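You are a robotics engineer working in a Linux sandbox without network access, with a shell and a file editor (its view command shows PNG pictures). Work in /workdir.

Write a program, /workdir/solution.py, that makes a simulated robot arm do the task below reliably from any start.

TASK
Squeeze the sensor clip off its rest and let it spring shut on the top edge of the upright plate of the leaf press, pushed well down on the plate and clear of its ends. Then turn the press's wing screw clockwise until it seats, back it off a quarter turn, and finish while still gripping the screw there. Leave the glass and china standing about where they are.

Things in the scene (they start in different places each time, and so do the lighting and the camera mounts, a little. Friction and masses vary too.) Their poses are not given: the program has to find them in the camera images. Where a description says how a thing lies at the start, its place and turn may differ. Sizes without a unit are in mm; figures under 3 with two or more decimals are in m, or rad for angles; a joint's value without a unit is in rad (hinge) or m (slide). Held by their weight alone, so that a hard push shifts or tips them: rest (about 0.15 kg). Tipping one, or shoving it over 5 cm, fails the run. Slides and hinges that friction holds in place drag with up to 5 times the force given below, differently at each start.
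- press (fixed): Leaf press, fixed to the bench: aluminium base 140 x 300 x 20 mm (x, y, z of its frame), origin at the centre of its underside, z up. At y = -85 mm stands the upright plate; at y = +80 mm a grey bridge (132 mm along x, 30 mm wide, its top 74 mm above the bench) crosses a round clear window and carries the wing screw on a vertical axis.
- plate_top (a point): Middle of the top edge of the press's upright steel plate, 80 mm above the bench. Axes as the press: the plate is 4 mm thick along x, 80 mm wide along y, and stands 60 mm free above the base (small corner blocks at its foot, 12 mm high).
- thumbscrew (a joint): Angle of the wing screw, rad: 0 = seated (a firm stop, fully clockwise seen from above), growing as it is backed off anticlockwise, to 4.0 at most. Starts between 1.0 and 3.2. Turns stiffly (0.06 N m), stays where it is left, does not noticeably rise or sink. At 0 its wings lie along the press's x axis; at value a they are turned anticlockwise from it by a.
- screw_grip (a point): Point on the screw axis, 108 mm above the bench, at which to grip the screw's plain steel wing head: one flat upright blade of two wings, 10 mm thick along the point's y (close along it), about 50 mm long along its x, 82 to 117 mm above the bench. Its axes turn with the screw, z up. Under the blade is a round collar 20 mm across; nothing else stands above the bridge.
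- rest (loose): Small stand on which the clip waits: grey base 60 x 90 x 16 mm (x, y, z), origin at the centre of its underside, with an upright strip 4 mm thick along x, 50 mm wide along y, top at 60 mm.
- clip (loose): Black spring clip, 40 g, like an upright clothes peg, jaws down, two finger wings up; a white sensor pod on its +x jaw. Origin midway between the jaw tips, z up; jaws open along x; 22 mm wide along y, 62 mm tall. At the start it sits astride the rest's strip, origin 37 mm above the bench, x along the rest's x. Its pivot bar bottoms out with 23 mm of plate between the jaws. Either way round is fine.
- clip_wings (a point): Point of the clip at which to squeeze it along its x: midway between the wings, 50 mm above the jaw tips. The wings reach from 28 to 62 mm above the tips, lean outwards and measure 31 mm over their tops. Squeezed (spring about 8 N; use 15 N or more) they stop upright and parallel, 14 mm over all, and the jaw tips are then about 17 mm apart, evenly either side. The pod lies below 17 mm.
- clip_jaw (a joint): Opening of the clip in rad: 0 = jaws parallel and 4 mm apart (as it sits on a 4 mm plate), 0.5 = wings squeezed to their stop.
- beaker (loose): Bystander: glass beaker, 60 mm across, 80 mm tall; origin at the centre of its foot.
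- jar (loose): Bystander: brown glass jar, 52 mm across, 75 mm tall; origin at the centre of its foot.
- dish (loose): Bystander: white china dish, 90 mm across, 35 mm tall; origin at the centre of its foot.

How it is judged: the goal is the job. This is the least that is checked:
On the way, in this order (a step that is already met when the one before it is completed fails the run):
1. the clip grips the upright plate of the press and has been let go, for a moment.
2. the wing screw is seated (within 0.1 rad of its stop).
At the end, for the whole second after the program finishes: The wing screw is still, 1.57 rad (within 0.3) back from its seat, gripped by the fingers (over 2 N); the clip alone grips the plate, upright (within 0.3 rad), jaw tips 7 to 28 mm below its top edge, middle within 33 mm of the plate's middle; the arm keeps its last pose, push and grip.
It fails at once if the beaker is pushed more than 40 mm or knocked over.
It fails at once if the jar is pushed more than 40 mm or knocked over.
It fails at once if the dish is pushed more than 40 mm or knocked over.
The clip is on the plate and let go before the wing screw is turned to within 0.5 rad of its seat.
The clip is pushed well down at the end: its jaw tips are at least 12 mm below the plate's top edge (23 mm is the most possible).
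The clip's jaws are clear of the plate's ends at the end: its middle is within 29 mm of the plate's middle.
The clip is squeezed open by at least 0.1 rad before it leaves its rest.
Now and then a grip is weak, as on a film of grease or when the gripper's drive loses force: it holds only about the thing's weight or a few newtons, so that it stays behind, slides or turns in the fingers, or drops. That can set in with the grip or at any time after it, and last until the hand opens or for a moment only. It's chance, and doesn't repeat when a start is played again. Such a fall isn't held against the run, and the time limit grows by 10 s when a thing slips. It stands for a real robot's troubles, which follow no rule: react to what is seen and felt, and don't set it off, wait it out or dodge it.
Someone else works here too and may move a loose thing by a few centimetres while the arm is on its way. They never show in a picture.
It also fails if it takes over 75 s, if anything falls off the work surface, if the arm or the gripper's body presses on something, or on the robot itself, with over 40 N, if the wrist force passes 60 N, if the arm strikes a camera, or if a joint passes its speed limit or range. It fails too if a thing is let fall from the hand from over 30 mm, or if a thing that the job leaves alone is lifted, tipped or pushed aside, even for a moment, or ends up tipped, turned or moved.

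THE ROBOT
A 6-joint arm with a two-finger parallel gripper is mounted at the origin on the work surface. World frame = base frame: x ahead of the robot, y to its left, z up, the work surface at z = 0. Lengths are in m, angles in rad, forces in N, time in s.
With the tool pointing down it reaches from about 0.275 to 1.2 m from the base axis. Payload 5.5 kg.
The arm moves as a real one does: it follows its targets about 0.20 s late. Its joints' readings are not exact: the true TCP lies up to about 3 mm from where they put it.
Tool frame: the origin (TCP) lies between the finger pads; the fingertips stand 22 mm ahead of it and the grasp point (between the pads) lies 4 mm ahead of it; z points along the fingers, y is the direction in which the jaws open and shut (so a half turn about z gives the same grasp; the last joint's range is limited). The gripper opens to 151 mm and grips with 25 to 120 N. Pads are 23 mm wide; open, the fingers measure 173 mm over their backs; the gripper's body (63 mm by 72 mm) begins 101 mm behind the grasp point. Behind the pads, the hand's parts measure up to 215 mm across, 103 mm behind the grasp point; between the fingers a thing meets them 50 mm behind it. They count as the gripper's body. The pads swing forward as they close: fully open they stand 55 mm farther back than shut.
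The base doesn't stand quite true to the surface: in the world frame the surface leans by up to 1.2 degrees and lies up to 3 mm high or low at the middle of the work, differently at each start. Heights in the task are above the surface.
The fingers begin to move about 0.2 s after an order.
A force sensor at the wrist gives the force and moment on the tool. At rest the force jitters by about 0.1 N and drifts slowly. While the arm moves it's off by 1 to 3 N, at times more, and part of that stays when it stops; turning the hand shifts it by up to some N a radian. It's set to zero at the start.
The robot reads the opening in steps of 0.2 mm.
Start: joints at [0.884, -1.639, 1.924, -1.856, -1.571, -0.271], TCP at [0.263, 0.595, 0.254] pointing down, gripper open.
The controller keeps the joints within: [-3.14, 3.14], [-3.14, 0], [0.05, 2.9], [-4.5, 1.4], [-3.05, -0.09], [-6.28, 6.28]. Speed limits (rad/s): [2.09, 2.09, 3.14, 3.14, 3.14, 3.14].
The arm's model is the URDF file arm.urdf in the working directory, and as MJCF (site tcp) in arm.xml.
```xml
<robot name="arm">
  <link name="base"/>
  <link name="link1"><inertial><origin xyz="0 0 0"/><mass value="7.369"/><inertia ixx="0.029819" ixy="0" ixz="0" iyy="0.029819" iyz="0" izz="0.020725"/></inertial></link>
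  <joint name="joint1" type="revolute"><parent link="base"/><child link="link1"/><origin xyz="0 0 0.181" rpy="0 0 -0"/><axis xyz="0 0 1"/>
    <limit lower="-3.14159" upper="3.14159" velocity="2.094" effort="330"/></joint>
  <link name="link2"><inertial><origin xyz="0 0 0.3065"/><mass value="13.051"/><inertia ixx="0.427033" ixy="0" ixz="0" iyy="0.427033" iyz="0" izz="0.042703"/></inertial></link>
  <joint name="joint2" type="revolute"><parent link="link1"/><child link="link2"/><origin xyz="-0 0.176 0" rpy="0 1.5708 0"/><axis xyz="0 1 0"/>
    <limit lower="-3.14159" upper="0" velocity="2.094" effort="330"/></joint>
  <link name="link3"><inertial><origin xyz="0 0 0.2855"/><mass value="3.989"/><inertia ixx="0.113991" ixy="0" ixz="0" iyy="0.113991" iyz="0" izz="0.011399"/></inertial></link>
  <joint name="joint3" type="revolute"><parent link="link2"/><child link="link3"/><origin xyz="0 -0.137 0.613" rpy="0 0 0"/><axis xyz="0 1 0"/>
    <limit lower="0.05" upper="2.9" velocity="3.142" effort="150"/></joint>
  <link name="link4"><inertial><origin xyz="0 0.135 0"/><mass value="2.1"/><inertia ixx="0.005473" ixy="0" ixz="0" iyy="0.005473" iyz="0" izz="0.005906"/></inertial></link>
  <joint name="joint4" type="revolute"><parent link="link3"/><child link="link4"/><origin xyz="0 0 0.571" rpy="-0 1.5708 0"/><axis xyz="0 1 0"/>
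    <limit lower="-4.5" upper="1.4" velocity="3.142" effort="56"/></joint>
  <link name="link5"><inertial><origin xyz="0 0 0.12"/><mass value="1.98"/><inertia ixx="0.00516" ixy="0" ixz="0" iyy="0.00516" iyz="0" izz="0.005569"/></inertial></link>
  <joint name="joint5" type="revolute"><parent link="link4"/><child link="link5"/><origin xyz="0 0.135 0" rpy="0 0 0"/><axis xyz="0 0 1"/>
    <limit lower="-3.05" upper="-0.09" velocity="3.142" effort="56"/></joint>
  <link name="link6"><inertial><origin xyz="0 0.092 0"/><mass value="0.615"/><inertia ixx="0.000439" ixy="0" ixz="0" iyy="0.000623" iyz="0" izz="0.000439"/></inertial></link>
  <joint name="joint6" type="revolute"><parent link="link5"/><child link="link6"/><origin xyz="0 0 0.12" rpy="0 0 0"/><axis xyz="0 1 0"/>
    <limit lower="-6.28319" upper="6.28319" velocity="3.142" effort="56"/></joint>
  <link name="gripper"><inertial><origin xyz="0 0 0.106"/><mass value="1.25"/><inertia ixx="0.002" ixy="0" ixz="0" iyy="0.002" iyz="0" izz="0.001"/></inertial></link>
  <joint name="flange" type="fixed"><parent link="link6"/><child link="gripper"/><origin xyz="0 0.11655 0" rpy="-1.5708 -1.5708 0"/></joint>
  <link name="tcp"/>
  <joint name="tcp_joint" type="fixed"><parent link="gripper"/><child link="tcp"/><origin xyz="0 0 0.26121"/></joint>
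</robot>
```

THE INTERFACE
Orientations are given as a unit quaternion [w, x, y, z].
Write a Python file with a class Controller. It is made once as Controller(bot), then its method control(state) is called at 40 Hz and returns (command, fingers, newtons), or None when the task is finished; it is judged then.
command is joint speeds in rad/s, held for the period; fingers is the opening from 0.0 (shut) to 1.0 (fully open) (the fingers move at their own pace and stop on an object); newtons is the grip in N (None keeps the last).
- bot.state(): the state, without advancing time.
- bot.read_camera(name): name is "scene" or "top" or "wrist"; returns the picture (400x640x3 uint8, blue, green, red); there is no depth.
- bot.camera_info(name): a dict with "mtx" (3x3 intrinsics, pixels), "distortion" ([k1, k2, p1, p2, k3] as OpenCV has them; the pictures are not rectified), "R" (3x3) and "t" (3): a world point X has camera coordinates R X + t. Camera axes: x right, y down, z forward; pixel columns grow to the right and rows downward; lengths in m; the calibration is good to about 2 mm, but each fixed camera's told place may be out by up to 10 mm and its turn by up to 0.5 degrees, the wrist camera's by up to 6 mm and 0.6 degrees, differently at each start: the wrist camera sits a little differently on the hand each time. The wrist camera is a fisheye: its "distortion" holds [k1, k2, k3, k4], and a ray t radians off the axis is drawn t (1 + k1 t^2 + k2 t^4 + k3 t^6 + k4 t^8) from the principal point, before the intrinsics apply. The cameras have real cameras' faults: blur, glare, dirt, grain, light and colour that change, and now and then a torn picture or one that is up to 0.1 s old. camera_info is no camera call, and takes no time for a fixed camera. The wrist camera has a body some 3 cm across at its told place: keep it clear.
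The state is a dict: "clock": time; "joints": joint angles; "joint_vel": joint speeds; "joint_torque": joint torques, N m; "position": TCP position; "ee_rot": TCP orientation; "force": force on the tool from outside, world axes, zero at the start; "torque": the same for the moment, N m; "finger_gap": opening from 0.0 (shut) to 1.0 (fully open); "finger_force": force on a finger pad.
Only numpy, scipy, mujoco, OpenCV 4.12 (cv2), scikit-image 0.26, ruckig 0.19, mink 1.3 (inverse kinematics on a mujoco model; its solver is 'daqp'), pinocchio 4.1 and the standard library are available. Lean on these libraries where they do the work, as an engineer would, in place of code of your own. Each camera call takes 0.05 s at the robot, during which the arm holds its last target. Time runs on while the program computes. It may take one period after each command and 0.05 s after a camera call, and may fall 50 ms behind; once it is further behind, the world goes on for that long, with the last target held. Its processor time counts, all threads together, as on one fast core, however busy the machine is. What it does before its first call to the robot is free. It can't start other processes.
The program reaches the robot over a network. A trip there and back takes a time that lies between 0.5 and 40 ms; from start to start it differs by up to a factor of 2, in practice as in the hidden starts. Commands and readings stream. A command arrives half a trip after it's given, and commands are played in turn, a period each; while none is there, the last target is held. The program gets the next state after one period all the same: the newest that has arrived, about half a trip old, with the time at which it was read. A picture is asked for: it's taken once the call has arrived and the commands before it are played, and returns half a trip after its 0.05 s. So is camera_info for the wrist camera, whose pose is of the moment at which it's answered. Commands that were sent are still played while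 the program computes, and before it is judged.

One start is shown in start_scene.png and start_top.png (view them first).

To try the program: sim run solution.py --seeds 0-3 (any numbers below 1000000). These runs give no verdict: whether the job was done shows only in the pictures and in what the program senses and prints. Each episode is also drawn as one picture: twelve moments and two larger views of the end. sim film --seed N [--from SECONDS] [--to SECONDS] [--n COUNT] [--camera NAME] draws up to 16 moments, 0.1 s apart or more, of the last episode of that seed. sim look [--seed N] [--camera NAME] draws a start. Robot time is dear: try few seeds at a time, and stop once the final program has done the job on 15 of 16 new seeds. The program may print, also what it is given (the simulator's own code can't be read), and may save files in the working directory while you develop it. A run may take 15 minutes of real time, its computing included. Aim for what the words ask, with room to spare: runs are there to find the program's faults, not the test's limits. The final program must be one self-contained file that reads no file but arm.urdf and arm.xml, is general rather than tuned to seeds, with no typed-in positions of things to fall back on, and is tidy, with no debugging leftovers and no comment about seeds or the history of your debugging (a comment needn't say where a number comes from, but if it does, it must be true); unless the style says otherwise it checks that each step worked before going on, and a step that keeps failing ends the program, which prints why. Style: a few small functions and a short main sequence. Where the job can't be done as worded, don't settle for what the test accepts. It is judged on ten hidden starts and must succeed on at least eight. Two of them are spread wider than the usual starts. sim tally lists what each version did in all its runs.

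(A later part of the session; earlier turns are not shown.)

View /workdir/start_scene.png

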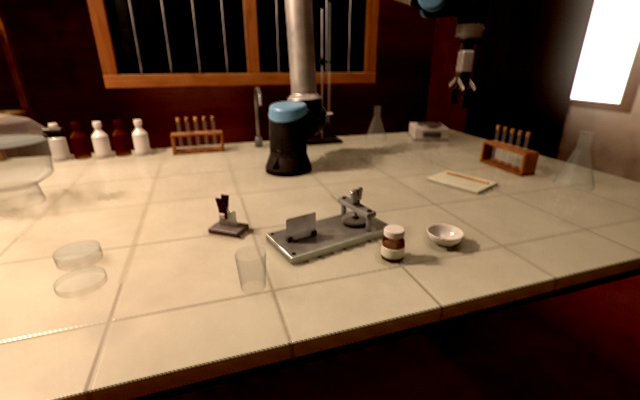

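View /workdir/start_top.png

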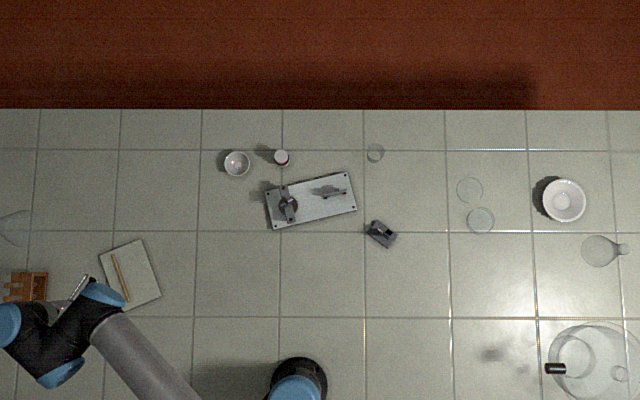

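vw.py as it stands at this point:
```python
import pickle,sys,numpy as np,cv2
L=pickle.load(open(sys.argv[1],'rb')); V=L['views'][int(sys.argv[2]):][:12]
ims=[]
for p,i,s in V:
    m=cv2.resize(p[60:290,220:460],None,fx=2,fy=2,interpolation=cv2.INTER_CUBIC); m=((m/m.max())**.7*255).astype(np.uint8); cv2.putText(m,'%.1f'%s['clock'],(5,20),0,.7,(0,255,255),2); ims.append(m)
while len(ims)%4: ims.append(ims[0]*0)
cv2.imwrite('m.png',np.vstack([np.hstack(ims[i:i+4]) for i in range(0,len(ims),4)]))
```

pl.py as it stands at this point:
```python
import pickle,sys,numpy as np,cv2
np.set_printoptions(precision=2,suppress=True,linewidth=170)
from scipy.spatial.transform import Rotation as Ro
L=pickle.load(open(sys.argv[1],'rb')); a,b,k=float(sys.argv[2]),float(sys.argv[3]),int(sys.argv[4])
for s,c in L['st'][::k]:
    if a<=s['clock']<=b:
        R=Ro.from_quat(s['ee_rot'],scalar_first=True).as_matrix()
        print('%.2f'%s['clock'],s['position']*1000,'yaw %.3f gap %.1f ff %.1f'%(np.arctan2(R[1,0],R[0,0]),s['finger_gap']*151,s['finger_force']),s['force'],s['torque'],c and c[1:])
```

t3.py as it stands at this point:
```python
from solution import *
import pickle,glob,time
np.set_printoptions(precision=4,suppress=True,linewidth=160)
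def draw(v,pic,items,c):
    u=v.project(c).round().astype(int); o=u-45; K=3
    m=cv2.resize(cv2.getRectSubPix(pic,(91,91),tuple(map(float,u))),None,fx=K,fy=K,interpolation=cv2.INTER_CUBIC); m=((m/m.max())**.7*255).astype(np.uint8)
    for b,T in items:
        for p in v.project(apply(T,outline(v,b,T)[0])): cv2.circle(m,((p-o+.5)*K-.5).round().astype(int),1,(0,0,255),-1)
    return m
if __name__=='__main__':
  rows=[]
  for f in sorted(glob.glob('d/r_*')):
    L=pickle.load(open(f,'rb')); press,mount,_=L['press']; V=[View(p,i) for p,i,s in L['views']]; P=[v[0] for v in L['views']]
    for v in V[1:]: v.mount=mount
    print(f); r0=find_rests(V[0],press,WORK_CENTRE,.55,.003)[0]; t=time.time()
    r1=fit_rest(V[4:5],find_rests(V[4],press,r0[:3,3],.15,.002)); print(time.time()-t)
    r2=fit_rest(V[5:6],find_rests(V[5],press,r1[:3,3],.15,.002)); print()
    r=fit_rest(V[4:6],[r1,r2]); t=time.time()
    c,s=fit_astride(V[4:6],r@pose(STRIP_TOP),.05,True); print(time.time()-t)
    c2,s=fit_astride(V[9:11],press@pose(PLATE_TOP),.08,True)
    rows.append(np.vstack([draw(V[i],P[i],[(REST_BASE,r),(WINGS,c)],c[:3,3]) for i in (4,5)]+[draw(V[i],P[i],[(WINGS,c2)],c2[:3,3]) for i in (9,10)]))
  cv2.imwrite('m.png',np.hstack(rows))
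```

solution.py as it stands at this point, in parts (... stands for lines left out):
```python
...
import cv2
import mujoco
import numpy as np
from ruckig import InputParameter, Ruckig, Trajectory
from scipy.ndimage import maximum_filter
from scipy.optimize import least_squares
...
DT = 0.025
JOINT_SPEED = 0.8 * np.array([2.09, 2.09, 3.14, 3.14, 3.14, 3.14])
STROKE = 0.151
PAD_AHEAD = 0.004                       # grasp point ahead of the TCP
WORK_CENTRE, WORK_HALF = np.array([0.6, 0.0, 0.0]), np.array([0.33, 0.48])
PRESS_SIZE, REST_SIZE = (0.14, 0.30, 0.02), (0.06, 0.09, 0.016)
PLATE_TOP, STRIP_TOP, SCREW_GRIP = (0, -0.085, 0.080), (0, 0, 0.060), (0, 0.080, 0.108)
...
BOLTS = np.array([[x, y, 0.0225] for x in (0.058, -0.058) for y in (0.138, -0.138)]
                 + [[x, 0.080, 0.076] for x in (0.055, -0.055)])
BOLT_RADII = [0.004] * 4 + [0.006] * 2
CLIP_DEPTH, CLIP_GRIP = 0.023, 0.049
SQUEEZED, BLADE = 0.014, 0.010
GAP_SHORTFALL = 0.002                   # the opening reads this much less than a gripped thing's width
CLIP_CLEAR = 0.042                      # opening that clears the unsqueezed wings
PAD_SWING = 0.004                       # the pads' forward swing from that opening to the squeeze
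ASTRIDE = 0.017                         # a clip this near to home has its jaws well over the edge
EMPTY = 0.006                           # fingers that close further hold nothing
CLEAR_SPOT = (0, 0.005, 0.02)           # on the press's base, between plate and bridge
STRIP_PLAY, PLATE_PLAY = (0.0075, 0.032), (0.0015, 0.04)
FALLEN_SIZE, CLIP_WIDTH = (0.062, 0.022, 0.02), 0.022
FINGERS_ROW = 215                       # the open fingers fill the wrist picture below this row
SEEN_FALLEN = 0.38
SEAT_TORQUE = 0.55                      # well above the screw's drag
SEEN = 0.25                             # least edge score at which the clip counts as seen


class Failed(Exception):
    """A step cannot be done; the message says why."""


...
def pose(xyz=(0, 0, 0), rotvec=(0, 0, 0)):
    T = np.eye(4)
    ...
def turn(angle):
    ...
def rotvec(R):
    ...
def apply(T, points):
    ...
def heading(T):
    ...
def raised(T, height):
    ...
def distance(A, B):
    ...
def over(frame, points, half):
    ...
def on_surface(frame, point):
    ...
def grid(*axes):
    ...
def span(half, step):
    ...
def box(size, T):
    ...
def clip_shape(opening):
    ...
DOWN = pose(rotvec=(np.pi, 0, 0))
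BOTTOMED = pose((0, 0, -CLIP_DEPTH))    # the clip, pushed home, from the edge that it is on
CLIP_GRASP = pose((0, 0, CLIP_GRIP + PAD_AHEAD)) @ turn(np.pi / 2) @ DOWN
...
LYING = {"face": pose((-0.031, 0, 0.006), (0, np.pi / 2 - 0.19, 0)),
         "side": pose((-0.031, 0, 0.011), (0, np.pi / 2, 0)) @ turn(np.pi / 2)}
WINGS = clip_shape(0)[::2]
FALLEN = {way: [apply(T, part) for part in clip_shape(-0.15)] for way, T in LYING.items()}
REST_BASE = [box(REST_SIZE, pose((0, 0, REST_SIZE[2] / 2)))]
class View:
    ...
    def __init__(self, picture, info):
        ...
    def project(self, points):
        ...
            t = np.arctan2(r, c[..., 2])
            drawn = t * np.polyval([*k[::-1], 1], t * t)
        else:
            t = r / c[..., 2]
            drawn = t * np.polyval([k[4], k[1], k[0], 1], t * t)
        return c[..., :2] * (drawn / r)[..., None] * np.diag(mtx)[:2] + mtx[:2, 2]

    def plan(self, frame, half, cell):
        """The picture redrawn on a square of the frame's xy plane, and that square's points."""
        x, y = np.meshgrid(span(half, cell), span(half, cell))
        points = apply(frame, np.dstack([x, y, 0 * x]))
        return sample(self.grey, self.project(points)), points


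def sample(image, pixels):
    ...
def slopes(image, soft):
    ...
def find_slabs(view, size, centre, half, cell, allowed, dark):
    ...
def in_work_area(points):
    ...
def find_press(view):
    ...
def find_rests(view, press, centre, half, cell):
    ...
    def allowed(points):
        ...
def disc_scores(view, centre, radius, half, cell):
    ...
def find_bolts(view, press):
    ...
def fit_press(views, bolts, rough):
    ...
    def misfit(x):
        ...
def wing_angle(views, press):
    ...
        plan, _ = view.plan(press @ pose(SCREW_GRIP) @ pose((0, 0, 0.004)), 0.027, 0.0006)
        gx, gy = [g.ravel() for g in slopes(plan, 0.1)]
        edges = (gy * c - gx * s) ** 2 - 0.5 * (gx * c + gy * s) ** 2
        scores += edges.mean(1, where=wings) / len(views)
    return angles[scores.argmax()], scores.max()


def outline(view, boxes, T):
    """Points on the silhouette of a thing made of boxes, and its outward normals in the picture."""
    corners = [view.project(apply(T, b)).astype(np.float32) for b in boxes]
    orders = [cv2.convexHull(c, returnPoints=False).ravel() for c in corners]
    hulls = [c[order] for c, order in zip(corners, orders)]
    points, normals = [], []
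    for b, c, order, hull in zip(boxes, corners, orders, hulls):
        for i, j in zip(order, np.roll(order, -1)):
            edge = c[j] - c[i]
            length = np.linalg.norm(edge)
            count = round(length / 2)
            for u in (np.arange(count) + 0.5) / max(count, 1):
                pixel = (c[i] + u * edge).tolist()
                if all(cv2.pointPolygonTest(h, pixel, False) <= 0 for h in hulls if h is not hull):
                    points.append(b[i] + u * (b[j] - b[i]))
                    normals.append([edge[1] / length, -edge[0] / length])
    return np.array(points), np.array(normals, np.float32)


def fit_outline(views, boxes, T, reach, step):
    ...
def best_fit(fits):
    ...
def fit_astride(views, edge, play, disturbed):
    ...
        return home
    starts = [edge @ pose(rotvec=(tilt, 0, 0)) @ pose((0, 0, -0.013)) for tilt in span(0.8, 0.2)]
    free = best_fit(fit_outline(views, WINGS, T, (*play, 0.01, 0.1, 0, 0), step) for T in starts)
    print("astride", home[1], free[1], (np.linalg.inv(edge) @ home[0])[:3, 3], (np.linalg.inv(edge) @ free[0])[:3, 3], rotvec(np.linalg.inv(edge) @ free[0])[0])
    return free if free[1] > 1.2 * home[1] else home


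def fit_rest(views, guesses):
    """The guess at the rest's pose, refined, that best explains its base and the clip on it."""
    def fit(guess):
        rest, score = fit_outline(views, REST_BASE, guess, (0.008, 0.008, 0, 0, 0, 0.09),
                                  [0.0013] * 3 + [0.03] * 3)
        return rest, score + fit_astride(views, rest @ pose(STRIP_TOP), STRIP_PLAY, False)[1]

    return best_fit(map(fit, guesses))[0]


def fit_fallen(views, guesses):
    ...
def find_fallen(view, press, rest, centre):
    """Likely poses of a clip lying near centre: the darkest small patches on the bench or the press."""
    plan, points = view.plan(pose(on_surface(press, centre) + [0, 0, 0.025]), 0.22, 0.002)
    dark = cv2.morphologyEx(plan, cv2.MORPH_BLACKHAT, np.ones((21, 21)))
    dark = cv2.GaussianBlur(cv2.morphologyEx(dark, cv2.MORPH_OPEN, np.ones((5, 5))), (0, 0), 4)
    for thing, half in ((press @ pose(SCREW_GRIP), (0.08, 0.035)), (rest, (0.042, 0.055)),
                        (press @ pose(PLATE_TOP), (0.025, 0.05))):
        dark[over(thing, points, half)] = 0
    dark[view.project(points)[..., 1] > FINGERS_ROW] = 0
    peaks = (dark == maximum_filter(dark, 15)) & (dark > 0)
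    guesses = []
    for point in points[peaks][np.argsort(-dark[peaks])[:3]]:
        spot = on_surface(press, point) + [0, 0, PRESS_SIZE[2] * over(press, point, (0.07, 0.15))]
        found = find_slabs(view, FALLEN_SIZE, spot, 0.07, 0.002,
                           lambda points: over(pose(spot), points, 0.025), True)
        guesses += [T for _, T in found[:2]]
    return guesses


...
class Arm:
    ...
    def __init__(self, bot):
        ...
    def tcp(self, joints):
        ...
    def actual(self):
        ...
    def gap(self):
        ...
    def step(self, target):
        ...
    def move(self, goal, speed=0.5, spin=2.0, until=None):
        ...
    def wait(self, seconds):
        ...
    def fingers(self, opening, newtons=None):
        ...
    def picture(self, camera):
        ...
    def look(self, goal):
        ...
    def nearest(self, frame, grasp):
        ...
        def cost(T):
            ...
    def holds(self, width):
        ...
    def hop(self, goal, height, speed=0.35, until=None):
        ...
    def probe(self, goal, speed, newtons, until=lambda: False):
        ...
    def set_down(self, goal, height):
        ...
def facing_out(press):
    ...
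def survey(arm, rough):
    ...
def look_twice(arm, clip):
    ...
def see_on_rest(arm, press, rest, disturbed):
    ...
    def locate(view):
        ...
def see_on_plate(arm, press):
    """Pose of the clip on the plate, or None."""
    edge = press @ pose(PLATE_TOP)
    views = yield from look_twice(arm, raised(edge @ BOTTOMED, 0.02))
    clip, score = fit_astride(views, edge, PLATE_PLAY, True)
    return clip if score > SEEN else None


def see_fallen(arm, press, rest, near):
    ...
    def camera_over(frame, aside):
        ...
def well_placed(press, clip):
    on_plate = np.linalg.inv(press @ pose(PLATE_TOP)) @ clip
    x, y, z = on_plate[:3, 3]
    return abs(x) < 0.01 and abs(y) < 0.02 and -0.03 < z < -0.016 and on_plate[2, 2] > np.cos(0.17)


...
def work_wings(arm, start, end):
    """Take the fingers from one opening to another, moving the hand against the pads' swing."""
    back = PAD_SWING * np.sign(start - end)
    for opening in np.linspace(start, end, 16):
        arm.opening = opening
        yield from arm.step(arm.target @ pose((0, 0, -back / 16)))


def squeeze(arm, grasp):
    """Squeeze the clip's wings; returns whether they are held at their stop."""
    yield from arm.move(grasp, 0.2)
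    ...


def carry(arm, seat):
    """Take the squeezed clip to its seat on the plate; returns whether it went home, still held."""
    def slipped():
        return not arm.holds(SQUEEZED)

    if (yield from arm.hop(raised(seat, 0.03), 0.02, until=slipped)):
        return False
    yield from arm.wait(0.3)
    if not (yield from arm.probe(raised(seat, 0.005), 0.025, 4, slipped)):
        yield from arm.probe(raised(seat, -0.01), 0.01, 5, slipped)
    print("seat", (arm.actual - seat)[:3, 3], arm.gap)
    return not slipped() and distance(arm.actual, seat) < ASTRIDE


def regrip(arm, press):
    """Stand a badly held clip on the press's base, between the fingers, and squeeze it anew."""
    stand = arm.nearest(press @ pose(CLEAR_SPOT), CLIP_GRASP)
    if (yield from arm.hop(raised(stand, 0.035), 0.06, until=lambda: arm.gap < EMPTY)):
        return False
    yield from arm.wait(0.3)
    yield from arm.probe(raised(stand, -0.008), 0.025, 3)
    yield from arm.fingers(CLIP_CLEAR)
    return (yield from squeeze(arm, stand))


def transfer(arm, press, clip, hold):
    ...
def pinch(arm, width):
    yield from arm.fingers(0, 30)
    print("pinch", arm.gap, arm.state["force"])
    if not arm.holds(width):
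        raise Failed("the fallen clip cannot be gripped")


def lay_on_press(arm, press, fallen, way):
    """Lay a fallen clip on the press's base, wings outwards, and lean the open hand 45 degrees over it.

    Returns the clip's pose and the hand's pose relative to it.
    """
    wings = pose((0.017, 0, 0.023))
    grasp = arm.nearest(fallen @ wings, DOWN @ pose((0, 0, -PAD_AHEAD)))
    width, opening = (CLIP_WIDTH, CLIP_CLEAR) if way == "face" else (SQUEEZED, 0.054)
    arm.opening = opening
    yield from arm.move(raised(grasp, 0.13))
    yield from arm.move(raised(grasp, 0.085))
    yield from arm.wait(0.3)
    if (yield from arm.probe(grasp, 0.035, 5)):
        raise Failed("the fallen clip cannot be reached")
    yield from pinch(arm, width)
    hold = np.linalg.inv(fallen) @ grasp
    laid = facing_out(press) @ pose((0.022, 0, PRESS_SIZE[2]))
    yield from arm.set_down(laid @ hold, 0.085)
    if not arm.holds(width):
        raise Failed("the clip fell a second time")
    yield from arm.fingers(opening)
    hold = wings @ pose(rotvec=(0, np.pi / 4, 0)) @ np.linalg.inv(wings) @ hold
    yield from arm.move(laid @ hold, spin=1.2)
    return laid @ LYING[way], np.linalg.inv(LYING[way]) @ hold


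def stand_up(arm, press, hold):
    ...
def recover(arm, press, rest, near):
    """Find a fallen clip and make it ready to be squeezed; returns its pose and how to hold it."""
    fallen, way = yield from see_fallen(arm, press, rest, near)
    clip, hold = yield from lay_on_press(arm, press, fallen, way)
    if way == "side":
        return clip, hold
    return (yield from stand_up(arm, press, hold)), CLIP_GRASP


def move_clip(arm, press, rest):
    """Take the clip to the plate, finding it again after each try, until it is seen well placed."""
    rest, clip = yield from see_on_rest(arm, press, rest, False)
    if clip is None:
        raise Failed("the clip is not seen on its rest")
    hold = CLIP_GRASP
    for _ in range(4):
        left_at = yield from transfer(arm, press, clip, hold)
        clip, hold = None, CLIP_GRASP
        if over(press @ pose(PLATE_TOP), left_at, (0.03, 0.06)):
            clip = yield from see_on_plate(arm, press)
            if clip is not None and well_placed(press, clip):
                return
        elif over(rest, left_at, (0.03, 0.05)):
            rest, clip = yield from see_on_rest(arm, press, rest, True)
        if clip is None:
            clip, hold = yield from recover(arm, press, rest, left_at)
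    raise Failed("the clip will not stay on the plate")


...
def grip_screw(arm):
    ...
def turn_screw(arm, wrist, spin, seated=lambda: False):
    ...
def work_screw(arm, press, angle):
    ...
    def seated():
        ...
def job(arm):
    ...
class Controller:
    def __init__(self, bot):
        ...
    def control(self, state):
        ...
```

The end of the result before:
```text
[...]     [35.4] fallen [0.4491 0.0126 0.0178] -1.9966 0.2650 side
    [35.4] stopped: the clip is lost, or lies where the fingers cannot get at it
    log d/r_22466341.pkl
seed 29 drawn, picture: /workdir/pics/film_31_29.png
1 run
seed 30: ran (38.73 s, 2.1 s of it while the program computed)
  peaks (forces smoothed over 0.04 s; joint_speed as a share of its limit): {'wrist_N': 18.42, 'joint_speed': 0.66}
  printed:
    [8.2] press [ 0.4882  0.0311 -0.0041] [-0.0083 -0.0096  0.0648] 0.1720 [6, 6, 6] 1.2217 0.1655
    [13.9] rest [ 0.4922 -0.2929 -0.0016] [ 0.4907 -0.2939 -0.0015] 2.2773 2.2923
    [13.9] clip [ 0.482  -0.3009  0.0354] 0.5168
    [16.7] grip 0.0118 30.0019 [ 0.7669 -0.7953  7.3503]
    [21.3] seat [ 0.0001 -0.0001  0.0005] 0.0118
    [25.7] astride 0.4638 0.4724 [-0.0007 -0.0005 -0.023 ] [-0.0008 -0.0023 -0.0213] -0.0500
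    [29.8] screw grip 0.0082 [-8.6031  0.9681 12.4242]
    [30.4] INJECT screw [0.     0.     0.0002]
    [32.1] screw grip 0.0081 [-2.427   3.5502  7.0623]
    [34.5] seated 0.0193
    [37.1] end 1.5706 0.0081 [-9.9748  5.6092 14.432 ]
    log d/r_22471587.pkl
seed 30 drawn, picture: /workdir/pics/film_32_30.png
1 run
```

```bash
cd /workdir; python vw.py d/r_22461224.pkl 4; python pl.py d/r_22461224.pkl 16.1 17.6 3; python pl.py d/r_22451524.pkl 27.2 27.6 1; sim film --seed 28 --from 16.2 --to 19 --n 8 --camera wrist
```

View /workdir/m.png

```text
16.12 [ 410.47 -173.29   93.44] yaw -0.665 gap 12.0 ff 29.4 [ 0.31 -0.61  4.17] [-0.25 -0.21 -0.01] (0.0, 30)
16.19 [ 410.11 -172.9    94.05] yaw -0.665 gap 11.8 ff 29.6 [-0.47  0.06 -1.49] [0.03 0.02 0.  ] (0.0, 30)
16.27 [ 409.9  -172.7    96.78] yaw -0.665 gap 11.8 ff 29.6 [ 0.18  0.13 -0.76] [ 0.01  0.01 -0.01] (0.0, 30)
16.34 [ 409.93 -172.74  101.47] yaw -0.665 gap 11.8 ff 29.6 [ 0.21 -0.29 -0.89] [0.01 0.   0.  ] (0.0, 30)
16.42 [ 410.01 -172.81  107.2 ] yaw -0.665 gap 11.8 ff 29.6 [ 0.21  0.16 -0.6 ] [0.01 0.   0.01] (0.0, 30)
16.49 [ 410.06 -172.85  113.38] yaw -0.665 gap 11.8 ff 29.6 [ 0.3   0.36 -0.64] [ 0.01 -0.01  0.  ] (0.0, 30)
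16.57 [ 410.08 -172.87  119.77] yaw -0.665 gap 17.0 ff 3.4 [ 0.23 -0.18 -0.17] [ 0.04 -0.01  0.01] (0.0, 30)
16.64 [ 410.13 -172.92  126.11] yaw -0.665 gap 28.9 ff 2.0 [-0.24 -0.37  0.84] [ 0.02  0.01 -0.01] (0.0, 30)
16.72 [ 410.23 -173.02  130.67] yaw -0.665 gap 34.1 ff 1.8 [-0.31 -0.53  0.17] [-0.01 -0.01  0.01] (0.0, 30)
16.79 [ 410.2  -172.98  133.  ] yaw -0.665 gap 34.1 ff 1.8 [ 0.13 -0.03  0.18] [ 0.01 -0.   -0.  ] (0.0, 30)
16.87 [ 410.13 -172.91  134.07] yaw -0.665 gap 34.1 ff 1.8 [-0.07 -0.07 -0.25] [ 0.01 -0.01  0.  ] (0.0, 30)
16.94 [ 410.08 -172.86  134.54] yaw -0.665 gap 34.1 ff 1.8 [-0.12 -0.08 -0.38] [ 0.02 -0.    0.01] (0.0, 30)
17.02 [ 410.07 -172.85  134.76] yaw -0.665 gap 34.1 ff 1.8 [-0.19 -0.07 -0.48] [ 0.02 -0.    0.01] (0.0, 30)
17.09 [ 410.04 -172.83  134.85] yaw -0.665 gap 34.1 ff 1.8 [-0.13 -0.06 -0.53] [ 0.02 -0.01 -0.01] (0.0, 30)
17.17 [ 409.98 -172.76  135.11] yaw -0.665 gap 34.1 ff 1.8 [ 0.05 -0.06 -0.93] [ 0.01 -0.01 -0.  ] (0.0, 30)
17.24 [ 409.9  -172.69  136.64] yaw -0.665 gap 34.1 ff 1.8 [-0.25  0.47 -1.22] [ 0.01 -0.   -0.01] (0.0, 30)
17.32 [ 409.92 -172.7   140.29] yaw -0.665 gap 34.1 ff 1.8 [-0.17  0.27 -1.37] [ 0.01 -0.   -0.01] (0.0, 30)
17.39 [ 409.97 -172.77  145.44] yaw -0.665 gap 34.1 ff 1.8 [ 0.23 -0.23 -0.78] [ 0.01 -0.01  0.  ] (0.0, 30)
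17.47 [ 410.04 -172.82  151.35] yaw -0.665 gap 34.1 ff 1.8 [-0.64  0.09 -0.55] [ 0.01 -0.01 -0.01] (0.0, 30)
17.54 [ 410.08 -172.87  157.51] yaw -0.665 gap 34.1 ff 1.8 [-0.22 -0.43 -0.43] [ 0.01 -0.01 -0.  ] (0.0, 30)
27.22 [ 539.01 -112.14   41.85] yaw 1.104 gap 54.0 ff 0.0 [-0.01  0.1   0.28] [ 0.01 -0.01  0.  ] (0.3576158940397351, 30)
27.24 [ 539.   -112.13   40.97] yaw 1.104 gap 54.0 ff 0.0 [-0.09  0.23  0.27] [ 0.01 -0.   -0.  ] (0.3576158940397351, 30)
27.27 [ 539.01 -112.13   40.1 ] yaw 1.104 gap 54.0 ff 0.0 [ 0.17  0.23 -0.08] [ 0.01 -0.    0.01] (0.3576158940397351, 30)
27.29 [ 539.01 -112.14   39.21] yaw 1.104 gap 54.0 ff 0.0 [0.3  0.47 0.12] [ 0.02  0.01 -0.  ] (0.3576158940397351, 30)
27.32 [ 539.01 -112.14   38.34] yaw 1.104 gap 54.0 ff 0.0 [0.1  0.53 0.18] [ 0.01 -0.    0.  ] (0.3576158940397351, 30)
27.34 [ 539.01 -112.13   37.46] yaw 1.104 gap 54.0 ff 0.0 [0.17 0.62 0.53] [ 0.01  0.   -0.01] (0.3576158940397351, 30)
27.37 [ 539.01 -112.15   36.59] yaw 1.104 gap 54.0 ff 0.0 [0.07 0.38 0.33] [ 0.01 -0.01  0.  ] (0.3576158940397351, 30)
27.39 [ 539.01 -112.15   35.72] yaw 1.104 gap 54.0 ff 0.0 [-0.14 -0.05  0.24] [0.01 0.   0.  ] (0.3576158940397351, 30)
27.42 [ 539.02 -112.15   34.85] yaw 1.104 gap 54.0 ff 0.0 [-0.29 -0.13 -0.25] [ 0.02 -0.    0.01] (0.3576158940397351, 30)
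27.44 [ 539.11 -112.2    34.08] yaw 1.104 gap 54.1 ff 21.4 [-10.25   4.56  41.58] [2.6  4.94 0.09] (0.3576158940397351, 30)
27.47 [ 539.51 -112.45   33.8 ] yaw 1.104 gap 54.1 ff 33.8 [-23.13  11.    67.08] [ 5.67 10.75  0.21] None
picture: /workdir/pics/part_2_28.png
```

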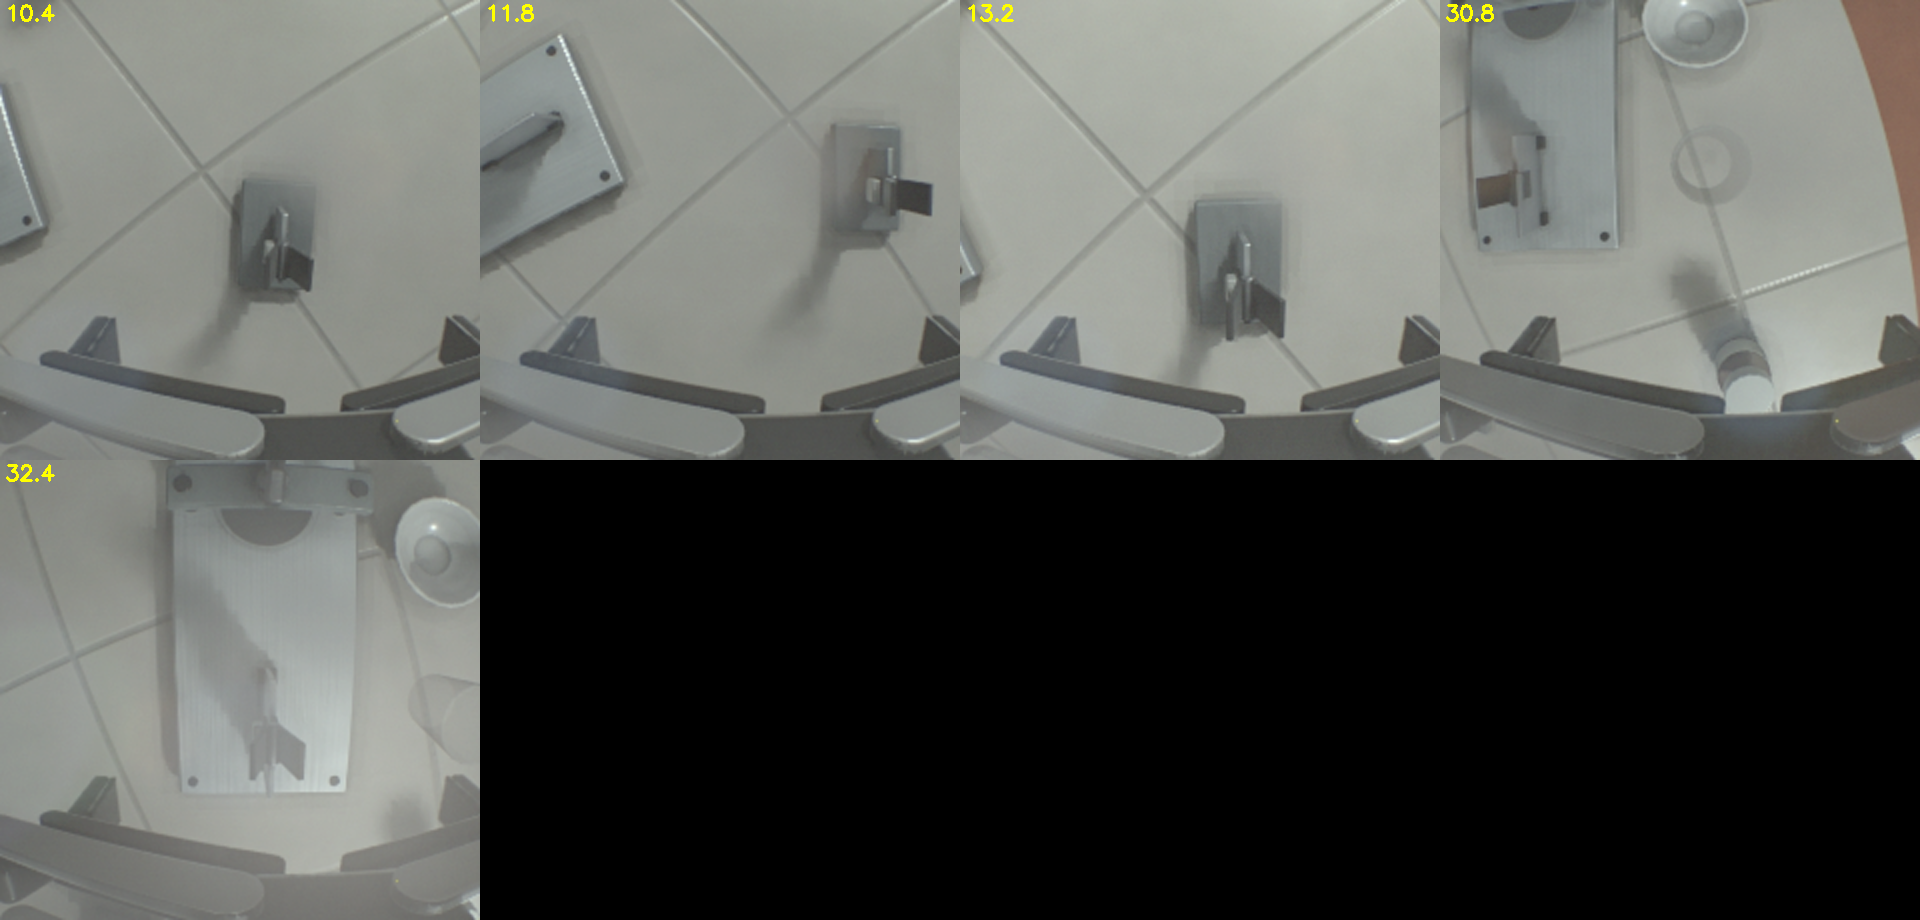

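```bash
cd /workdir; cat > t8.py <<'E'
import solution as S, pickle,glob,numpy as np
from solution import *
np.set_printoptions(precision=2,suppress=True,linewidth=200)
data=[]
for f in sorted(glob.glob('old/r_*')+glob.glob('ok1/r_*')+glob.glob('d/r_*')):
    L=pickle.load(open(f,'rb'))
    if not any('screw g' in o for o in L['out']): continue
    press,mount,_=L['press']; V=[View(p,i) for p,i,s in L['views']]
    for v in V[1:]: v.mount=mount
    data.append((V,press@pose(PLATE_TOP),[v[0] for v in L['views']]))
def prep(v,pic,E,mode):
    g=pic.mean(2,dtype=np.float32)
    if mode==0: v.grey=cv2.GaussianBlur(np.log(g+8),(0,0),.6); return
    u=v.project(E[:3,3]).astype(int); G=cv2.GaussianBlur(np.log(g+8),(0,0),.6)
    w=G[max(u[1]-35,0):u[1]+35,u[0]-35:u[0]+35]; lo,hi=np.percentile(w,(2,90)); v.grey=G/max(hi-lo,.2)*mode
for mode in (0,.9):
  out=[]
  for V,E,P in data:
    for v,p in zip(V[1:],P[1:]): prep(v,p,E,mode)
    step=(0.0015, 0.002, 0.002, 0.1, 1, 1)
    def both(views,E):
        home=fit_outline(views,WINGS,E@BOTTOMED,(*PLATE_PLAY,0,0,0,0),step)
        free=best_fit(fit_outline(views,WINGS,E@pose(rotvec=(t,0,0))@pose((0,0,-.013)),(*PLATE_PLAY,.01,.1,0,0),step) for t in span(.8,.2))
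        return home[1],free[1],(np.linalg.inv(E)@free[0])[2,3]*1000
    h,f,z=both(V[-2:],E); h2,f2,z2=both(V[-2:],E@pose((0,0,-.011)))
    out.append([h,f/h,z,f2/h2,z2,both(V[1:3],E)[1],both(V[2:4],E)[1]])
  print(np.array(out).T)
E
python t8.py | grep -v astride
```

```text
[[  0.41   0.43   0.3    0.46   0.42   0.47   0.42   0.4    0.42   0.5    0.47   0.48   0.48   0.45   0.35   0.45   0.48   0.47   0.4 ]
 [  1.1    1.01   1.14   1.02   1.01   1.     1.07   1.     1.06   1.01   1.02   1.     1.03   1.07   1.04   1.02   1.03   1.05   1.2 ]
 [-26.15 -20.73 -11.05 -21.28 -23.11 -21.8  -15.5  -21.82 -16.02 -24.5  -24.28 -23.   -21.   -18.5  -20.5  -24.18 -20.84 -18.02 -16.41]
 [  1.14   1.03   1.05   1.16   1.09   1.28   1.02   1.08   1.08   1.04   1.08   1.03   1.22   1.21   1.12   1.31   1.12   1.26   1.29]
 [-18.27 -24.53 -25.   -19.69 -18.74 -11.5  -24.48 -20.15  -4.82 -13.5  -13.5  -12.   -10.    -6.32  -9.5  -14.17  -8.    -7.02  -5.5 ]
 [  0.22   0.15   0.19   0.15   0.18   0.12   0.22   0.14   0.14   0.18   0.2    0.19   0.16   0.14   0.18   0.16   0.2    0.15   0.15]
 [  0.13   0.14   0.15   0.12   0.13   0.11   0.14   0.11   0.13   0.11   0.16   0.15   0.12   0.1    0.17   0.13   0.16   0.1    0.14]]
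[[  0.37   0.4    0.36   0.41   0.41   0.43   0.37   0.37   0.4    0.44   0.41   0.44   0.42   0.42   0.36   0.37   0.42   0.44   0.36]
 [  1.04   1.01   1.12   1.02   1.02   1.01   1.08   1.01   1.05   1.     1.02   1.     1.04   1.08   1.04   1.05   1.04   1.05   1.21]
 [-19.   -21.22 -11.05 -21.47 -22.16 -21.8  -26.   -21.5  -15.52 -22.5  -24.28 -23.   -20.86 -18.5  -20.5  -18.   -20.34 -17.83 -16.5 ]
 [  1.13   1.03   1.05   1.23   1.15   1.31   1.04   1.07   1.1    1.11   1.13   1.06   1.29   1.25   1.06   1.38   1.18   1.31   1.33]
 [-18.54 -23.54  -0.88 -10.47 -11.96 -10.5  -15.45 -22.17  -4.33 -11.54 -13.06 -12.    -9.14  -7.31  -9.5   -5.5   -8.    -7.21  -5.5 ]
 [  0.24   0.14   0.18   0.15   0.18   0.15   0.19   0.14   0.12   0.18   0.16   0.16   0.16   0.12   0.17   0.15   0.17   0.15   0.17]
 [  0.11   0.12   0.16   0.09   0.13   0.11   0.13   0.09   0.12   0.11   0.12   0.14   0.12   0.09   0.16   0.1    0.13   0.1    0.13]]
```

```bash
cd /workdir; python - <<'E'
s=open('t8.py').read()
s=s.replace("for mode in (0,.9):","""ol=S.outline
def flt(zmin):
    def f(v,b,T):
        p,n=ol(v,b,T); m=p[:,2]>zmin; return p[m],n[m]
    return f
for mode,zmin in ((.9,.034),(.9,.045)):
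  S.outline=flt(zmin)""").replace("pose((0,0,-.013)),(*PLATE_PLAY,.01,","pose((0,0,-.014)),(*PLATE_PLAY,.014,")
open('t9.py','w').write(s)
E
python t9.py | grep -v astride
```

```text
[[  0.52   0.47   0.5    0.54   0.48   0.51   0.47   0.51   0.51   0.53   0.49   0.52   0.46   0.47   0.44   0.47   0.46   0.49   0.45]
 [  1.05   1.16   1.1    1.08   1.08   1.11   1.09   1.05   1.13   1.09   1.08   1.1    1.24   1.31   1.24   1.22   1.26   1.27   1.35]
 [-20.87 -18.36 -19.   -20.85 -20.22 -19.36 -18.83 -19.85 -18.5  -19.23 -20.35 -20.35 -16.23 -15.53 -16.55 -16.5  -17.   -16.4  -16.22]
 [  1.24   1.2    1.29   1.36   1.36   1.43   1.21   1.36   1.37   1.26   1.23   1.2    1.45   1.46   1.3    1.58   1.34   1.49   1.62]
 [ -9.21  -7.17  -8.61  -9.65  -9.23  -8.    -8.69  -9.5   -7.5   -8.72  -8.71  -9.    -5.22  -4.5   -5.55  -5.5   -6.    -5.23  -5.22]
 [  0.24   0.14   0.17   0.2    0.19   0.18   0.2    0.22   0.16   0.19   0.14   0.19   0.16   0.16   0.2    0.2    0.18   0.16   0.15]
 [  0.2    0.15   0.2    0.12   0.17   0.15   0.17   0.12   0.13   0.14   0.14   0.15   0.15   0.13   0.19   0.15   0.18   0.12   0.15]]
[[  0.51   0.47   0.49   0.54   0.47   0.49   0.46   0.5    0.51   0.52   0.48   0.52   0.45   0.45   0.43   0.45   0.43   0.47   0.43]
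 [  1.06   1.19   1.11   1.08   1.1    1.12   1.11   1.04   1.13   1.11   1.05   1.09   1.28   1.38   1.28   1.25   1.32   1.33   1.45]
 [-19.9  -18.36 -19.7  -20.85 -20.4  -19.4  -19.8  -19.9  -18.55 -19.8  -20.   -20.05 -16.48 -15.55 -17.55 -16.5  -16.44 -16.35 -16.2 ]
 [  1.23   1.14   1.24   1.35   1.34   1.39   1.16   1.32   1.31   1.23   1.19   1.17   1.47   1.5    1.3    1.62   1.38   1.54   1.73]
 [ -8.56  -7.5   -8.5   -9.5   -9.19  -8.21  -7.45  -8.71  -7.54  -8.7   -8.71  -9.05  -4.89  -4.1   -6.25  -5.6   -5.5   -5.78  -5.22]
 [  0.27   0.13   0.18   0.22   0.17   0.19   0.22   0.24   0.18   0.19   0.15   0.22   0.18   0.17   0.21   0.2    0.19   0.17   0.18]
 [  0.2    0.21   0.21   0.13   0.15   0.17   0.21   0.15   0.16   0.18   0.17   0.16   0.16   0.14   0.25   0.15   0.21   0.13   0.17]]
```

```bash
cd /workdir; python - <<'E'
s=open('solution.py').read()
def rep(a,b):
    global s
    assert a in s,a
    s=s.replace(a,b)
a=s.index('def outline'); b=s.index('def fit_rest')
s=s[:a]+'''def outline(view, boxes, T, floor):
    """Points above floor on the silhouette of a thing made of boxes, and their normals in the picture."""
    corners = [view.project(apply(T, b)).astype(np.float32) for b in boxes]
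    orders = [cv2.convexHull(c, returnPoints=False).ravel() for c in corners]
    hulls = [c[order] for c, order in zip(corners, orders)]
    points, normals = [], []
    for b, c, order, hull in zip(boxes, corners, orders, hulls):
        for i, j in zip(order, np.roll(order, -1)):
            edge = c[j] - c[i]
            length = np.linalg.norm(edge)
            count = round(length / 2)
            for u in (np.arange(count) + 0.5) / max(count, 1):
                point, pixel = b[i] + u * (b[j] - b[i]), (c[i] + u * edge).tolist()
                hidden = any(cv2.pointPolygonTest(h, pixel, False) > 0 for h in hulls if h is not hull)
                if point[2] > floor and not hidden:
                    points.append(point)
                    normals.append([edge[1] / length, -edge[0] / length])
    return np.array(points), np.array(normals, np.float32)


def fit_outline(views, boxes, T, reach, step, floor=-np.inf):
    """Search poses about T (x, y, z and turns, in its frame) for a dark thing's silhouette.

    Returns the best pose and its edge score (0..1).
    """
    reach, step = np.array(reach, float), np.array(step, float)
    fields = [slopes(view.grey, view.contrast(T[:3, 3]) / 6) for view in views]
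    for _ in range(3):
        moves = grid(*map(span, reach, step))
        scores = np.zeros(len(moves))
        for view, (gx, gy) in zip(views, fields):
            points, normals = outline(view, boxes, T, floor)
            if len(points) == 0:
                continue
            pixels = view.project(apply(T, points))
            shifts = np.array([view.project(apply(T @ pose(e[:3], e[3:]), points)) - pixels
                               for e in 1e-4 * np.eye(6)]) / 1e-4
            moved = pixels + np.tensordot(moves, shifts, 1)
            edges = sample(gx, moved) * normals[:, 0] + sample(gy, moved) * normals[:, 1]
            scores += edges.mean(1) / len(views)
        best = moves[scores.argmax()]
        T = T @ pose(best[:3], best[3:])
        reach, step = np.minimum(reach, step), step / 2
    return T, scores.max()


def best_fit(fits):
    return max(fits, key=lambda fit: fit[1])


def fit_astride(views, edge, play, disturbed):
    """Pose and edge score of the clip astride a strip, within play (x, y) of its top edge's middle.

    A clip that may have been disturbed is also looked for raised and tilted.
    """
    starts, reach = [edge @ BOTTOMED], (*play, 0, 0, 0, 0)
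    if disturbed:
        starts = [edge @ pose(rotvec=(tilt, 0, 0)) @ pose((0, 0, -0.013)) for tilt in span(0.8, 0.2)]
        reach = (*play, 0.012, 0.1, 0, 0)
    step = (0.0015, 0.002, 0.002, 0.1, 1, 1)
    return best_fit(fit_outline(views, WINGS, T, reach, step, WING_ROOT) for T in starts)


'''+s[b:]
rep('''    def plan(self, frame''','''    def contrast(self, point):
        """Range of brightness about a point, which glare reduces."""
        window = sample(self.grey, self.project(point) + grid(span(35, 2), span(35, 2))[None])
        return max(np.ptp(np.percentile(window, (2, 90))), 0.2)

    def plan(self, frame''')
rep("SEEN = 0.25 ","WING_ROOT = 0.034                       # above this height the wings stand clear of the clip's body\nSEEN = 0.28 ")
rep("ASTRIDE = 0.017 ","ASTRIDE = 0.020 ")
rep("has its jaws well over","has its jaws over")
rep('''    views = yield from look_twice(arm, raised(edge @ BOTTOMED, 0.02))
    clip, score = fit_astride(views, edge, PLATE_PLAY, True)
    return clip if score > SEEN else None
''','''    for height in (0.02, 0.06):
        views = yield from look_twice(arm, raised(edge @ BOTTOMED, height))
        clip, score = fit_astride(views, edge, PLATE_PLAY, True)
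        print("plate", (np.linalg.inv(edge) @ clip)[:3, 3], rotvec(np.linalg.inv(edge) @ clip)[0], score)
        if score > SEEN:
            return clip
    return None
''')
rep("-0.03 < z < -0.016","z < -0.015")
rep("over(press @ pose(PLATE_TOP), left_at, (0.03, 0.06))","over(press @ pose(PLATE_TOP), left_at, (0.03, 0.07))")
rep('''    if (yield from arm.hop(raised(seat, 0.03), 0.02, until=slipped)):
''','''    if ((yield from arm.move(raised(arm.target, 0.024), 0.035, until=slipped))
            or (yield from arm.hop(raised(seat, 0.03), 0.02, until=slipped))):
''')
rep("raised(seat, 0.005), 0.025, 4","raised(seat, 0.005), 0.018, 4")
rep("raised(seat, -0.01), 0.01, 5","raised(seat, -0.01), 0.008, 5")
rep("raised(stand, -0.008), 0.025, 3","raised(stand, -0.008), 0.018, 3")
rep('''    arm.opening = opening
    yield from arm.move(raised(grasp, 0.13))
    yield from arm.move(raised(grasp, 0.085))
    yield from arm.wait(0.3)
    if (yield from arm.probe(grasp, 0.035, 5)):
        raise Failed("the fallen clip cannot be reached")
''','''    fingers = apply(grasp, grid(span(0.012, 0.006), span(opening / 2 + 0.008, 0.002), [0]))
    if not fingers_fit(press, rest, fallen, fingers):
        raise Failed("the fallen clip lies too near the press or the rest for the fingers")
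    arm.opening = opening
    yield from arm.move(raised(grasp, 0.13))
    yield from arm.move(raised(grasp, 0.085))
    yield from arm.wait(0.3)
    if (yield from arm.probe(raised(grasp, 0.025), 0.03, 4)) or (yield from arm.probe(grasp, 0.012, 4)):
        raise Failed("the fingers meet something on the way to the fallen clip")
''')
rep('''def lay_on_press(arm, press, fallen, way):''','''def fingers_fit(press, rest, fallen, fingers):
    """Whether the fingers' points miss the plate, the bridge, and the bases that the clip lies beside."""
    things = [(press @ pose(PLATE_TOP), (0.008, 0.045)), (press @ pose(SCREW_GRIP), (0.07, 0.028))]
    if not over(press, fallen[:3, 3], (0.07, 0.15)):
        things = [(press, (0.07, 0.15)), (rest, (0.03, 0.045))]
    return not any(over(thing, fingers, half).any() for thing, half in things)


def lay_on_press(arm, press, rest, fallen, way):''')
rep("lay_on_press(arm, press, fallen, way)","lay_on_press(arm, press, rest, fallen, way)")
rep('''    for thing, half in ((press @ pose(SCREW_GRIP), (0.08, 0.035)), (rest, (0.042, 0.055)),
                        (press @ pose(PLATE_TOP), (0.025, 0.05))):''','''    for thing, half in ((press @ pose(SCREW_GRIP), (0.08, 0.035)), (rest, (0.042, 0.055)),
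                        (press @ pose(PLATE_TOP), (0.02, 0.045))):''')
open('solution.py','w').write(s)
E
sed -i 's/outline(v,b,T)/outline(v,b,T,-1)/' t3.py
cat > t10.py <<'E'
import solution as S, pickle,glob,numpy as np
from solution import *
np.set_printoptions(precision=3,suppress=True,linewidth=200)
for f in sorted(glob.glob('ok1/r_*')+glob.glob('d/r_*')+glob.glob('drops/r_*')):
    L=pickle.load(open(f,'rb')); press,mount,_=L['press']; V=[View(p,i) for p,i,s in L['views']]
    for v in V[1:]: v.mount=mount
    r0=find_rests(V[0],press,WORK_CENTRE,.55,.003)[0]
    r1=fit_rest(V[4:5],find_rests(V[4],press,r0[:3,3],.16,.002)); r2=fit_rest(V[6:7],find_rests(V[6],press,r0[:3,3],.16,.002)); r=fit_rest(V[5:7],[r1,r2])
    E=r@pose(STRIP_TOP); c,s=fit_astride(V[5:7],E,STRIP_PLAY,False); c2,s2=fit_astride(V[5:7],E,STRIP_PLAY,True)
    o=''
    if 'drops' in f:
        i=7 if '38606' in f else len(V)-2; near=-V[i].info['R'].T@V[i].info['t']; G=find_fallen(V[i],press,r,near); o=[fit_fallen(w,G)[1:] for w in (V[i:i+1],V[i:i+2])]
    print(f[-12:],np.array([distance(r0,r1),distance(r1,r2),np.sin(heading(r1)-heading(r2)),s,s2,fit_astride(V[5:7],E@pose((.03,0,0)),STRIP_PLAY,False)[1]]),(np.linalg.inv(c)@c2)[:3,3],rotvec(np.linalg.inv(c)@c2)[0].round(2),o)
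E
python t10.py
```

```text
22420506.pkl [ 0.007  0.001 -0.007  0.548  0.557  0.146] [ 0.    -0.002  0.001] -0.05 
22434193.pkl [ 0.019  0.003 -0.004  0.568  0.579  0.171] [-0.    -0.     0.002] 0.0 
22438606.pkl [ 0.011  0.005 -0.019  0.558  0.557  0.159] [-0.     0.003  0.   ] 0.05 
22451524.pkl [0.019 0.    0.004 0.566 0.58  0.167] [-0.     0.     0.002] 0.02 
22456653.pkl [ 0.009  0.002 -0.026  0.4    0.404  0.257] [ 0.    -0.     0.002] 0.0 
22461224.pkl [ 0.01   0.006 -0.105  0.487  0.499  0.247] [0.    0.002 0.002] 0.05 
22466341.pkl [ 0.009  0.001 -0.034  0.476  0.521  0.214] [0.    0.001 0.003] 0.03 
22471587.pkl [ 0.016  0.002 -0.015  0.561  0.566  0.163] [ 0.    -0.003  0.002] -0.05 
22373343.pkl [0.016 0.007 0.004 0.558 0.567 0.238] [ 0.    -0.001  0.001] -0.03 [(np.float64(0.48068732938581027), 'side'), (np.float64(0.4221326407308363), 'face')]
22373435.pkl [ 0.007  0.001 -0.     0.51   0.517  0.171] [0.    0.003 0.001] 0.05 [(np.float64(0.49282356745168326), 'face'), (np.float64(0.45764773396628666), 'face')]
22373535.pkl [ 0.008  0.006 -0.011  0.495  0.509  0.14 ] [-0.    -0.     0.003] 0.0 [(np.float64(0.5278146576871978), 'face'), (np.float64(0.5016892838938433), 'face')]
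22373582.pkl [ 0.013  0.009 -0.007  0.412  0.415  0.154] [0.    0.003 0.001] 0.05 [(np.float64(0.5864957807275529), 'face'), (np.float64(0.580885887755229), 'face')]
22375815.pkl [ 0.008  0.005 -0.     0.394  0.413  0.129] [ 0.001 -0.001  0.003] -0.02 [(np.float64(0.46788601913074995), 'face'), (np.float64(0.5200598345846851), 'face')]
22420506.pkl [ 0.007  0.001 -0.007  0.548  0.557  0.146] [ 0.    -0.002  0.001] -0.05 [(np.float64(0.5849269158412789), 'side'), (np.float64(0.5643619034204033), 'side')]
22434193.pkl [ 0.019  0.003 -0.004  0.568  0.579  0.171] [-0.    -0.     0.002] 0.0 [(np.float64(0.5697392201603866), 'side'), (np.float64(0.5675805306274793), 'side')]
22438606.pkl [ 0.011  0.005 -0.019  0.558  0.557  0.159] [-0.     0.003  0.   ] 0.05 [(np.float64(0.560783137614001), 'face'), (np.float64(0.597391625430543), 'face')]
22385635.pkl [ 0.009  0.001 -0.011  0.321  0.364  0.102] [-0.     0.001  0.004] 0.02 
22386015.pkl [ 0.021  0.001 -0.06   0.547  0.557  0.14 ] [0.    0.001 0.001] 0.02 
22386097.pkl [ 0.019  0.006 -0.019  0.55   0.55   0.128] [0.    0.001 0.   ] 0.02 
22386282.pkl [ 0.011  0.004 -0.022  0.586  0.586  0.217] [0.    0.    0.001] 0.0 
22389715.pkl [ 0.016  0.    -0.019  0.472  0.482  0.143] [ 0.    -0.     0.003] 0.0 
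22390054.pkl [0.021 0.009 0.007 0.546 0.554 0.15 ] [ 0.    -0.002  0.001] -0.05 
22390322.pkl [0.015 0.003 0.052 0.465 0.507 0.147] [0.    0.001 0.002] 0.02 
22390711.pkl [0.004 0.001 0.019 0.499 0.519 0.133] [ 0.    -0.002  0.002] -0.05
```

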